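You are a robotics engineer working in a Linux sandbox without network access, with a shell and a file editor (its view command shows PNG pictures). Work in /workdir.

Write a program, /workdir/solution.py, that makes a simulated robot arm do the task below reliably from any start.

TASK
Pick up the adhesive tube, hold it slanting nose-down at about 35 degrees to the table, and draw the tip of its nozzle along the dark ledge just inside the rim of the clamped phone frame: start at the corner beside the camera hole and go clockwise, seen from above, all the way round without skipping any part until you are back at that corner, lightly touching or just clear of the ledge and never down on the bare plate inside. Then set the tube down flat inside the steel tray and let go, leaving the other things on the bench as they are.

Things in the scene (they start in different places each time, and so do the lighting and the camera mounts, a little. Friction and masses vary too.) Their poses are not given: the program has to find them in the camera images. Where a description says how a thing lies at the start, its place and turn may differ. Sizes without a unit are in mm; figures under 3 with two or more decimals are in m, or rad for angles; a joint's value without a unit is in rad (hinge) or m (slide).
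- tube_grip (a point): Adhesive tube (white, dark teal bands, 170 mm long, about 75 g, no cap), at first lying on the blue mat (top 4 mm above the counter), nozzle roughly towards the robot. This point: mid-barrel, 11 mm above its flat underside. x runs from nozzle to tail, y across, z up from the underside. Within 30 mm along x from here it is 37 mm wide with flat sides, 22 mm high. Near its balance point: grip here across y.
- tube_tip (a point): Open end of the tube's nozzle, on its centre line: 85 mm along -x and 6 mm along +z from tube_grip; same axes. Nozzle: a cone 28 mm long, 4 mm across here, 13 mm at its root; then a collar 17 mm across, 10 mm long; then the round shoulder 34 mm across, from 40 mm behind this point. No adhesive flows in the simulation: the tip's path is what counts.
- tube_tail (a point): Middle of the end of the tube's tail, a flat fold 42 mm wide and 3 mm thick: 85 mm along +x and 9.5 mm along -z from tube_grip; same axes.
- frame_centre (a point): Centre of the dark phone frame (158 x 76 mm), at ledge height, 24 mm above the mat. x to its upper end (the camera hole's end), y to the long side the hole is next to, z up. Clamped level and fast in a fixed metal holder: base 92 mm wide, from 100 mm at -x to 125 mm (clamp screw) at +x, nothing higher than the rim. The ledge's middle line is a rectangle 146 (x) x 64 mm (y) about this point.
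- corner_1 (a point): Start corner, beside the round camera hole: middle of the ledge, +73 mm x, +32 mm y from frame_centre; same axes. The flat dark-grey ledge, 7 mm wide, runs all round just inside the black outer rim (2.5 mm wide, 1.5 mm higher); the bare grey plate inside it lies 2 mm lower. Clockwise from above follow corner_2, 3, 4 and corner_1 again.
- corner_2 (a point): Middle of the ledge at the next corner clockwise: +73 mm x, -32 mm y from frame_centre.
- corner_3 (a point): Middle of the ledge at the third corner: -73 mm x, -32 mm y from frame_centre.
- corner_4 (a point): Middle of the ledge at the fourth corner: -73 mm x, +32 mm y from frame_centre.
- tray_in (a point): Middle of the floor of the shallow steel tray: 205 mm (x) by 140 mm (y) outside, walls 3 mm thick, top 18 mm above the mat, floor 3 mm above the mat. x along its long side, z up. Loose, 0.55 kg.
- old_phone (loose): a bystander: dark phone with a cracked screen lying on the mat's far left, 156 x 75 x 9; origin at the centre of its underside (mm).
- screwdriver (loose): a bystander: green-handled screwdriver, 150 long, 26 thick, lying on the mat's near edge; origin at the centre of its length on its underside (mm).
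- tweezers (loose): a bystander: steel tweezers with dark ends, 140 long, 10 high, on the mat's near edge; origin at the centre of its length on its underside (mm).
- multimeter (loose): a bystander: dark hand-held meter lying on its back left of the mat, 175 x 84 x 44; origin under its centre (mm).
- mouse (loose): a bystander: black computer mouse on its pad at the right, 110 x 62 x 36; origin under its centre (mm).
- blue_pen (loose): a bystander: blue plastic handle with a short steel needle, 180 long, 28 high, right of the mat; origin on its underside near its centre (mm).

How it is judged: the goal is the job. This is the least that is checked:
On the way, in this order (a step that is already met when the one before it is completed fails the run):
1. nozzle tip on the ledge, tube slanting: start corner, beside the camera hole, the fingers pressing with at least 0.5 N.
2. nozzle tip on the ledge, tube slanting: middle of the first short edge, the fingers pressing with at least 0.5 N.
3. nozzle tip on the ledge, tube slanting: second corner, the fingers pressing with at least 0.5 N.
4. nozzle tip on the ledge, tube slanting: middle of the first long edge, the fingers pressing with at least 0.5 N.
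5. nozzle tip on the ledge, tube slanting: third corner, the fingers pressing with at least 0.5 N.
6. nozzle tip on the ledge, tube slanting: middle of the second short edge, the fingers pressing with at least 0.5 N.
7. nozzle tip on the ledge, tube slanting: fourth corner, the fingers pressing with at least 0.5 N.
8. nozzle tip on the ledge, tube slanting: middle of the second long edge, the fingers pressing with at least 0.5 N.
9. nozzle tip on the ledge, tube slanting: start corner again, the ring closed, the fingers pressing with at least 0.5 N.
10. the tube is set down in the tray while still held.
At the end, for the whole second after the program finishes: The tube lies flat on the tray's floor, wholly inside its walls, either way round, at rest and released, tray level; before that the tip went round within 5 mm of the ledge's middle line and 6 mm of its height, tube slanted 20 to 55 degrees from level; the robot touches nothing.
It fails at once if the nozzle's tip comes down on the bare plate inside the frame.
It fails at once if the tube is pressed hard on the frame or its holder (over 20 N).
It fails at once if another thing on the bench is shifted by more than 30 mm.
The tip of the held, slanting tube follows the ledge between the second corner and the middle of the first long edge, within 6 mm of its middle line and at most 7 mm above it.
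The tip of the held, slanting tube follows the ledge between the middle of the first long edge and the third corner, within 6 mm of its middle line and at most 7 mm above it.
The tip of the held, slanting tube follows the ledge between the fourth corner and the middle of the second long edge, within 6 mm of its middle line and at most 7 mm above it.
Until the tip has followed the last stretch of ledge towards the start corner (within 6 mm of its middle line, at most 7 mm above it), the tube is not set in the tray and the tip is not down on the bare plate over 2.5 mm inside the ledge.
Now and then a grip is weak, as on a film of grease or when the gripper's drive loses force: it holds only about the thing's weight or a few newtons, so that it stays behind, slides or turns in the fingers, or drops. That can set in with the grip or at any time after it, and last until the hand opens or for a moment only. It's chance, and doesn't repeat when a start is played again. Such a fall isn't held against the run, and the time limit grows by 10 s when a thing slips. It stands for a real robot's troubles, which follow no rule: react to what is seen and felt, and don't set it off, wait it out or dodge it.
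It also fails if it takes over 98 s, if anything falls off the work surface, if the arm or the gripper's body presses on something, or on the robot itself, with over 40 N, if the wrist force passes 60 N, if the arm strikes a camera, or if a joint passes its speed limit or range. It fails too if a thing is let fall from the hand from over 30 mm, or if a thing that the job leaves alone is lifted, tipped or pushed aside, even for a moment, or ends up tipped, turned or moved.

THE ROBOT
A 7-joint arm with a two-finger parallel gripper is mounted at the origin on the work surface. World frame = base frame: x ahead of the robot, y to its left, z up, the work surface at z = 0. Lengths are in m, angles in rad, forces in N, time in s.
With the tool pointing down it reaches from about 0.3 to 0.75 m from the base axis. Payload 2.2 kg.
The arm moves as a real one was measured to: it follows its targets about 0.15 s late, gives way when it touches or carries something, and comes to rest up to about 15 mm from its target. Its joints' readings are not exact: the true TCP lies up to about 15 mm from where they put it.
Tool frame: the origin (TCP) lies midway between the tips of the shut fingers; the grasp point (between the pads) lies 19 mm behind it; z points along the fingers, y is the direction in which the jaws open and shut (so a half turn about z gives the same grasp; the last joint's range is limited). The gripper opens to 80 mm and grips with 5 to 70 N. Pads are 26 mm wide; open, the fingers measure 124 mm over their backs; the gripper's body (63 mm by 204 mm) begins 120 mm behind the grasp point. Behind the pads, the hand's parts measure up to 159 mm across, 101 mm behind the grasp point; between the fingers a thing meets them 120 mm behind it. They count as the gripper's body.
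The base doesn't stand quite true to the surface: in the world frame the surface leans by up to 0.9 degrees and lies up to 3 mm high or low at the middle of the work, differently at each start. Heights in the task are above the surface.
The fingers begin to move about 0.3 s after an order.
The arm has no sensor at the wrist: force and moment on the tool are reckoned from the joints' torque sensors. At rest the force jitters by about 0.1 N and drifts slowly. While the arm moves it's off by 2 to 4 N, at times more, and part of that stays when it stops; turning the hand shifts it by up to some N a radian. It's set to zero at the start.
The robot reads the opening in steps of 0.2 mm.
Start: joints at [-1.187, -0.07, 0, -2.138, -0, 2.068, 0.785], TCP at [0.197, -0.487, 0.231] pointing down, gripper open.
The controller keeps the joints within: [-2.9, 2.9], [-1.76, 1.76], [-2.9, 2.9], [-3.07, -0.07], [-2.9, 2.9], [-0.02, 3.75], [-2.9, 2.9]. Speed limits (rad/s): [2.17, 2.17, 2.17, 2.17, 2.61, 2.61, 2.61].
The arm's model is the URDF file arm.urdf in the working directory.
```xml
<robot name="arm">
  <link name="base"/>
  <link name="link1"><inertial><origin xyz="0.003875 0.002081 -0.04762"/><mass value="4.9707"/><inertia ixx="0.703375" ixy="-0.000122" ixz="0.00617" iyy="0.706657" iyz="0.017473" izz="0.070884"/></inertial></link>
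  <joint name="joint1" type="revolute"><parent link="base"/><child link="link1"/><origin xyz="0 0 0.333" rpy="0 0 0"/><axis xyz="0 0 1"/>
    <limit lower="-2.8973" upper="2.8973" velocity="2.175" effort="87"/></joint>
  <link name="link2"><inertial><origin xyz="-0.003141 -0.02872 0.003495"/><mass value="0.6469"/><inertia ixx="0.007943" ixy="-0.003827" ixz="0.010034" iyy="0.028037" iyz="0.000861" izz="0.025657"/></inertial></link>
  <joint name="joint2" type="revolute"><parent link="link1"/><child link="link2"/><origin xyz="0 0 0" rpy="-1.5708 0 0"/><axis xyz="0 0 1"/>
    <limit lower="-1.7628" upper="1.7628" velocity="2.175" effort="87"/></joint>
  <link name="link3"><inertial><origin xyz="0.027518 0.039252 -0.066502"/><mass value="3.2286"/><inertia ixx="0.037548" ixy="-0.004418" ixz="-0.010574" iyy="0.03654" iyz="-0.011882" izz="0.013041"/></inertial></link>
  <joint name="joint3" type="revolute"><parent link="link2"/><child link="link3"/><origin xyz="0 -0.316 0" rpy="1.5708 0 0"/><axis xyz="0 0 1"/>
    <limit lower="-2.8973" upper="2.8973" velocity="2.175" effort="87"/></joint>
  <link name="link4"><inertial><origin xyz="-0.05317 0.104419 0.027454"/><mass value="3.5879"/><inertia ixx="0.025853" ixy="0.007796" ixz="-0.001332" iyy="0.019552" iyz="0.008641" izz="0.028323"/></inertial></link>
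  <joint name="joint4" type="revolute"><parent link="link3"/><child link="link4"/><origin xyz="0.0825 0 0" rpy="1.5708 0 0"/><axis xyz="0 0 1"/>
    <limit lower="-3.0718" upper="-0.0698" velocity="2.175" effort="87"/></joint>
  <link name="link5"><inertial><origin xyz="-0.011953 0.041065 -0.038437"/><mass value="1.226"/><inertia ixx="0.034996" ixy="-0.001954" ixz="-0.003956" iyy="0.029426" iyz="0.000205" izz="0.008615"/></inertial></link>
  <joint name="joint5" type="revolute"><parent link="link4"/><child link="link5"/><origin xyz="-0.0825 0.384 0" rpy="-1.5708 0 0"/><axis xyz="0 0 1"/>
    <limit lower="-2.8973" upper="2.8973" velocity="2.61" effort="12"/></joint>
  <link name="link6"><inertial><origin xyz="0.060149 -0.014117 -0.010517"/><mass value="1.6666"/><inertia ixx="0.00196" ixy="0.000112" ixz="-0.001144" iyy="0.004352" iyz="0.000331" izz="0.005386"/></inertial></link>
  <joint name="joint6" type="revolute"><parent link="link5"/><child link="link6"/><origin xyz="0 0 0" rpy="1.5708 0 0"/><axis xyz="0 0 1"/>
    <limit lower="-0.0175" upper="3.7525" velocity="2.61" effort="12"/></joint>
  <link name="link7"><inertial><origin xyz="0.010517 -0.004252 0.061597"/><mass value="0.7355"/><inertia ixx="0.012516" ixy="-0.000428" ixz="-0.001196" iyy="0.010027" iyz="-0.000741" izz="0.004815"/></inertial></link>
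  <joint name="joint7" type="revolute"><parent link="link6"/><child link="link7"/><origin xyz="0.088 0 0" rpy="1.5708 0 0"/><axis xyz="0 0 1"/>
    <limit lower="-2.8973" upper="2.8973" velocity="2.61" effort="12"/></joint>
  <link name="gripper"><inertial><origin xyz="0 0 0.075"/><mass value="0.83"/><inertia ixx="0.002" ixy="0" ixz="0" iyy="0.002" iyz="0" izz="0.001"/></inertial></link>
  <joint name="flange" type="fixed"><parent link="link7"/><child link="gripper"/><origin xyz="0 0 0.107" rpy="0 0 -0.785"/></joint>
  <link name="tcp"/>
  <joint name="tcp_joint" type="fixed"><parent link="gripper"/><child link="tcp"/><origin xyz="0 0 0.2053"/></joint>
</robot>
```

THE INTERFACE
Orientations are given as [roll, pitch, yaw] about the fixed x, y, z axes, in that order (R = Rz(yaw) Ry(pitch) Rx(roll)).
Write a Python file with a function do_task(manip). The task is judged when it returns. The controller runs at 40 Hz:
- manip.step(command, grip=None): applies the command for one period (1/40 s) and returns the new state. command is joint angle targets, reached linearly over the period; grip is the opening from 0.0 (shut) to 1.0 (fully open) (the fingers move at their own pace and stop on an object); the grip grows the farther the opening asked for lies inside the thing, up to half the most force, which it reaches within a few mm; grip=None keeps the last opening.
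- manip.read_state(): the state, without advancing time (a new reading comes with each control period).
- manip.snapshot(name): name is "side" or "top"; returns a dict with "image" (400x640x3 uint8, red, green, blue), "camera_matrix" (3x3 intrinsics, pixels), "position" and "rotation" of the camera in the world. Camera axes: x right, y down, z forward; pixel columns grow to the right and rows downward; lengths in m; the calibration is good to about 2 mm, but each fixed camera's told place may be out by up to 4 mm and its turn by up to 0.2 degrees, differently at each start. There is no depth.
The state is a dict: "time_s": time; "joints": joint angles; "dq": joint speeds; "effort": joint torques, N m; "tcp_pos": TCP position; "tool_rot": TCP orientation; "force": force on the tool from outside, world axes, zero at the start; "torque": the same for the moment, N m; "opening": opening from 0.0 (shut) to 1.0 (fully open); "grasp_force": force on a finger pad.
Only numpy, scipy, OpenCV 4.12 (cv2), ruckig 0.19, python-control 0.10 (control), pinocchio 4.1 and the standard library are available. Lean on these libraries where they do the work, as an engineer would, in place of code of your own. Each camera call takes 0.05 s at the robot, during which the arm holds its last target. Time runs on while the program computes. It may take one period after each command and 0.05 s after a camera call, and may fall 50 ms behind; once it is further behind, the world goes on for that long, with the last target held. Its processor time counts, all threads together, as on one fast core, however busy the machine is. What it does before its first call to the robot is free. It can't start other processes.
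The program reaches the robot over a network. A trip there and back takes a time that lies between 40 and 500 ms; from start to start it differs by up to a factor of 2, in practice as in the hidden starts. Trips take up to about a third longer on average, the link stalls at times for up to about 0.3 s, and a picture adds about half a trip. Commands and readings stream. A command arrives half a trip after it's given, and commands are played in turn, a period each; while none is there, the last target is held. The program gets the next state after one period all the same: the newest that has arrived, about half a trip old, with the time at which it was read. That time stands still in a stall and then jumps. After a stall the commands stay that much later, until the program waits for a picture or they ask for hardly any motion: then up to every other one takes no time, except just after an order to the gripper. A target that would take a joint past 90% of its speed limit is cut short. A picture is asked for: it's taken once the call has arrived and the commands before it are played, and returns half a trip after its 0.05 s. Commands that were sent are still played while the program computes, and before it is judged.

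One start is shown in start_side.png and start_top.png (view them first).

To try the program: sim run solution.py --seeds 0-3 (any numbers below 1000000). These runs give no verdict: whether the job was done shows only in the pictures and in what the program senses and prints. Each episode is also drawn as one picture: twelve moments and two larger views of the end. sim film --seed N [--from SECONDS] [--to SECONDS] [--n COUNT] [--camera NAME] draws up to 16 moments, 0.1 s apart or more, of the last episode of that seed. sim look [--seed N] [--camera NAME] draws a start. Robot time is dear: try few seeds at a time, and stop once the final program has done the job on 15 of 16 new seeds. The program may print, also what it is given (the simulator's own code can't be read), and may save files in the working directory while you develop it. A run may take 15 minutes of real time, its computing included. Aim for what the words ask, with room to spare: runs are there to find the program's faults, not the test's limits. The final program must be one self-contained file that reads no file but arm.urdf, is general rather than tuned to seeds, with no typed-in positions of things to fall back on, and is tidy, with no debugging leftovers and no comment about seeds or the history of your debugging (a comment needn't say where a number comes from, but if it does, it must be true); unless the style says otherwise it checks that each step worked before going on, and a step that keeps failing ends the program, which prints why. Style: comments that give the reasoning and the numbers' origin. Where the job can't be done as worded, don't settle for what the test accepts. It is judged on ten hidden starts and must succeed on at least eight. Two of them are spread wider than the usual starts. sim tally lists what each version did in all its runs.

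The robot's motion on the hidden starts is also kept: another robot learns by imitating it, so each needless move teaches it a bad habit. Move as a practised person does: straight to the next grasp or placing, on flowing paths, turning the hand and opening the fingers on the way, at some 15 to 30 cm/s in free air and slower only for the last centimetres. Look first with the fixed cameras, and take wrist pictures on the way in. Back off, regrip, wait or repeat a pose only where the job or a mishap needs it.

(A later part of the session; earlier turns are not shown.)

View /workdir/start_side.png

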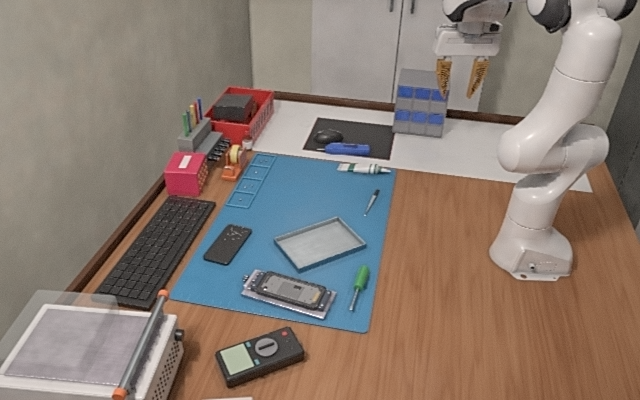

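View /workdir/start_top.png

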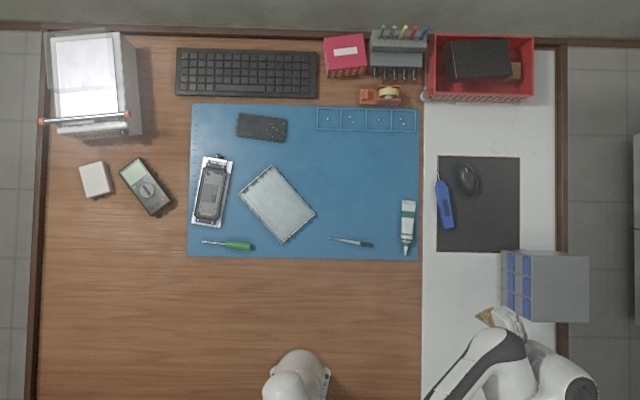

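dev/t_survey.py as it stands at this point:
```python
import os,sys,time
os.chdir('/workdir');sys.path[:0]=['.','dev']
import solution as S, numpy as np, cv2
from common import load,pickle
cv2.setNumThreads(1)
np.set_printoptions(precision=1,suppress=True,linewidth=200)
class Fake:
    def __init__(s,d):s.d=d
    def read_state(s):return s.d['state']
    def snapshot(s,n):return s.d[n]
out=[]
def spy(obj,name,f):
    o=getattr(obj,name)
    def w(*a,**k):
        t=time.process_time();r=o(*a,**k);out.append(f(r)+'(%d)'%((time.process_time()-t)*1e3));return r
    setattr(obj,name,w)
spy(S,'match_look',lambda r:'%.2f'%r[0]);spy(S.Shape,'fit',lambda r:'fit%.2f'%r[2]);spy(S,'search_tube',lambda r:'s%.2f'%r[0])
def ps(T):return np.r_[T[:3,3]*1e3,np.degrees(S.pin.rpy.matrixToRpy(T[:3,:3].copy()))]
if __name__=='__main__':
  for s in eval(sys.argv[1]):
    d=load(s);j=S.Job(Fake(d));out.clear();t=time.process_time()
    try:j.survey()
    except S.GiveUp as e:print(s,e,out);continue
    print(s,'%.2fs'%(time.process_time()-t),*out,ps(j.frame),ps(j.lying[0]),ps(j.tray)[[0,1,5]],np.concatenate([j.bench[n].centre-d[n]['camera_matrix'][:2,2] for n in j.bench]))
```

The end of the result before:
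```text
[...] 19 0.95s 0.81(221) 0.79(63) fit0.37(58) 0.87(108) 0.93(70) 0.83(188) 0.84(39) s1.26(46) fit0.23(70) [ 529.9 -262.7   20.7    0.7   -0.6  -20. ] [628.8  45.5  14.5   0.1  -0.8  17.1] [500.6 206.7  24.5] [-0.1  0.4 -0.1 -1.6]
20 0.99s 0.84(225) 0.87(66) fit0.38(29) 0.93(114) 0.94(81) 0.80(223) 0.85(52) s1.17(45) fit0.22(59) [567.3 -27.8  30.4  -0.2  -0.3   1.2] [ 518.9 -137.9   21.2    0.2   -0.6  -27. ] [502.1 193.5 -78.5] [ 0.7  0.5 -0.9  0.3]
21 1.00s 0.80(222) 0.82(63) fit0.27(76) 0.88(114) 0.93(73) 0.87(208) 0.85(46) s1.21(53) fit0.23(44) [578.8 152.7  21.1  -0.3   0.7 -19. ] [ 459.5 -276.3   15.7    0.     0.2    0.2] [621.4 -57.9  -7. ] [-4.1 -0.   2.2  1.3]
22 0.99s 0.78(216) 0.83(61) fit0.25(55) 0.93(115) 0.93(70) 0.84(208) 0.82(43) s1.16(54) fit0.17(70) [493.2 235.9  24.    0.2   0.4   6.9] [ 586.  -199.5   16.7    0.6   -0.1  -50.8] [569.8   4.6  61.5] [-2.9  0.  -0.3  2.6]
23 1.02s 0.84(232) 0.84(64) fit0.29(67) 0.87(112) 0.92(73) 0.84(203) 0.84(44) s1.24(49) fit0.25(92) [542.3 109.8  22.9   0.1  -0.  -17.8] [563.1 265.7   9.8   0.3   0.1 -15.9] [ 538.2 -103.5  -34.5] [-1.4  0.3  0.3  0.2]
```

```bash
cd /workdir; cat > dev/v_frame.py <<'E'
from t_survey import *
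S.MAX_MISFIT=9
rows=[]
xs,ys=np.meshgrid(np.arange(-100,100,.5),np.arange(-55,55,.5));P=np.dstack([xs,ys,0*xs])/1000
for s in eval(sys.argv[1]):
    d=load(s);j=S.Job(Fake(d));j.survey();row=[]
    for n in('top','side'):
        ph=S.Photo(d[n],j.bench[n]);uv=ph.project(S.apply(j.frame,P)).astype(np.float32);im=cv2.remap(ph.rgb,uv,None,cv2.INTER_CUBIC)
        im=np.clip(im*170/im[80:140,100:130].mean(),0,255).astype(np.uint8)[...,::-1].copy()
        cv2.rectangle(im,(61,53),(339,167),(0,0,255));ph.usable=ph.silhouette(S.apply(j.frame,S.RING*1.02));cv2.putText(im,'%d %.2f'%(s,S.FRAME.compare(ph,j.frame)[2]),(2,14),0,.5,(0,255,255));row.append(im)
    rows.append(np.hstack(row))
cv2.imwrite('m.png',np.vstack([np.hstack(rows[i:i+2]) for i in range(0,len(rows),2)]))
E
python3 dev/v_frame.py "[12,16,15,20,14,19,8,13,0,2]"
```

View /workdir/m.png

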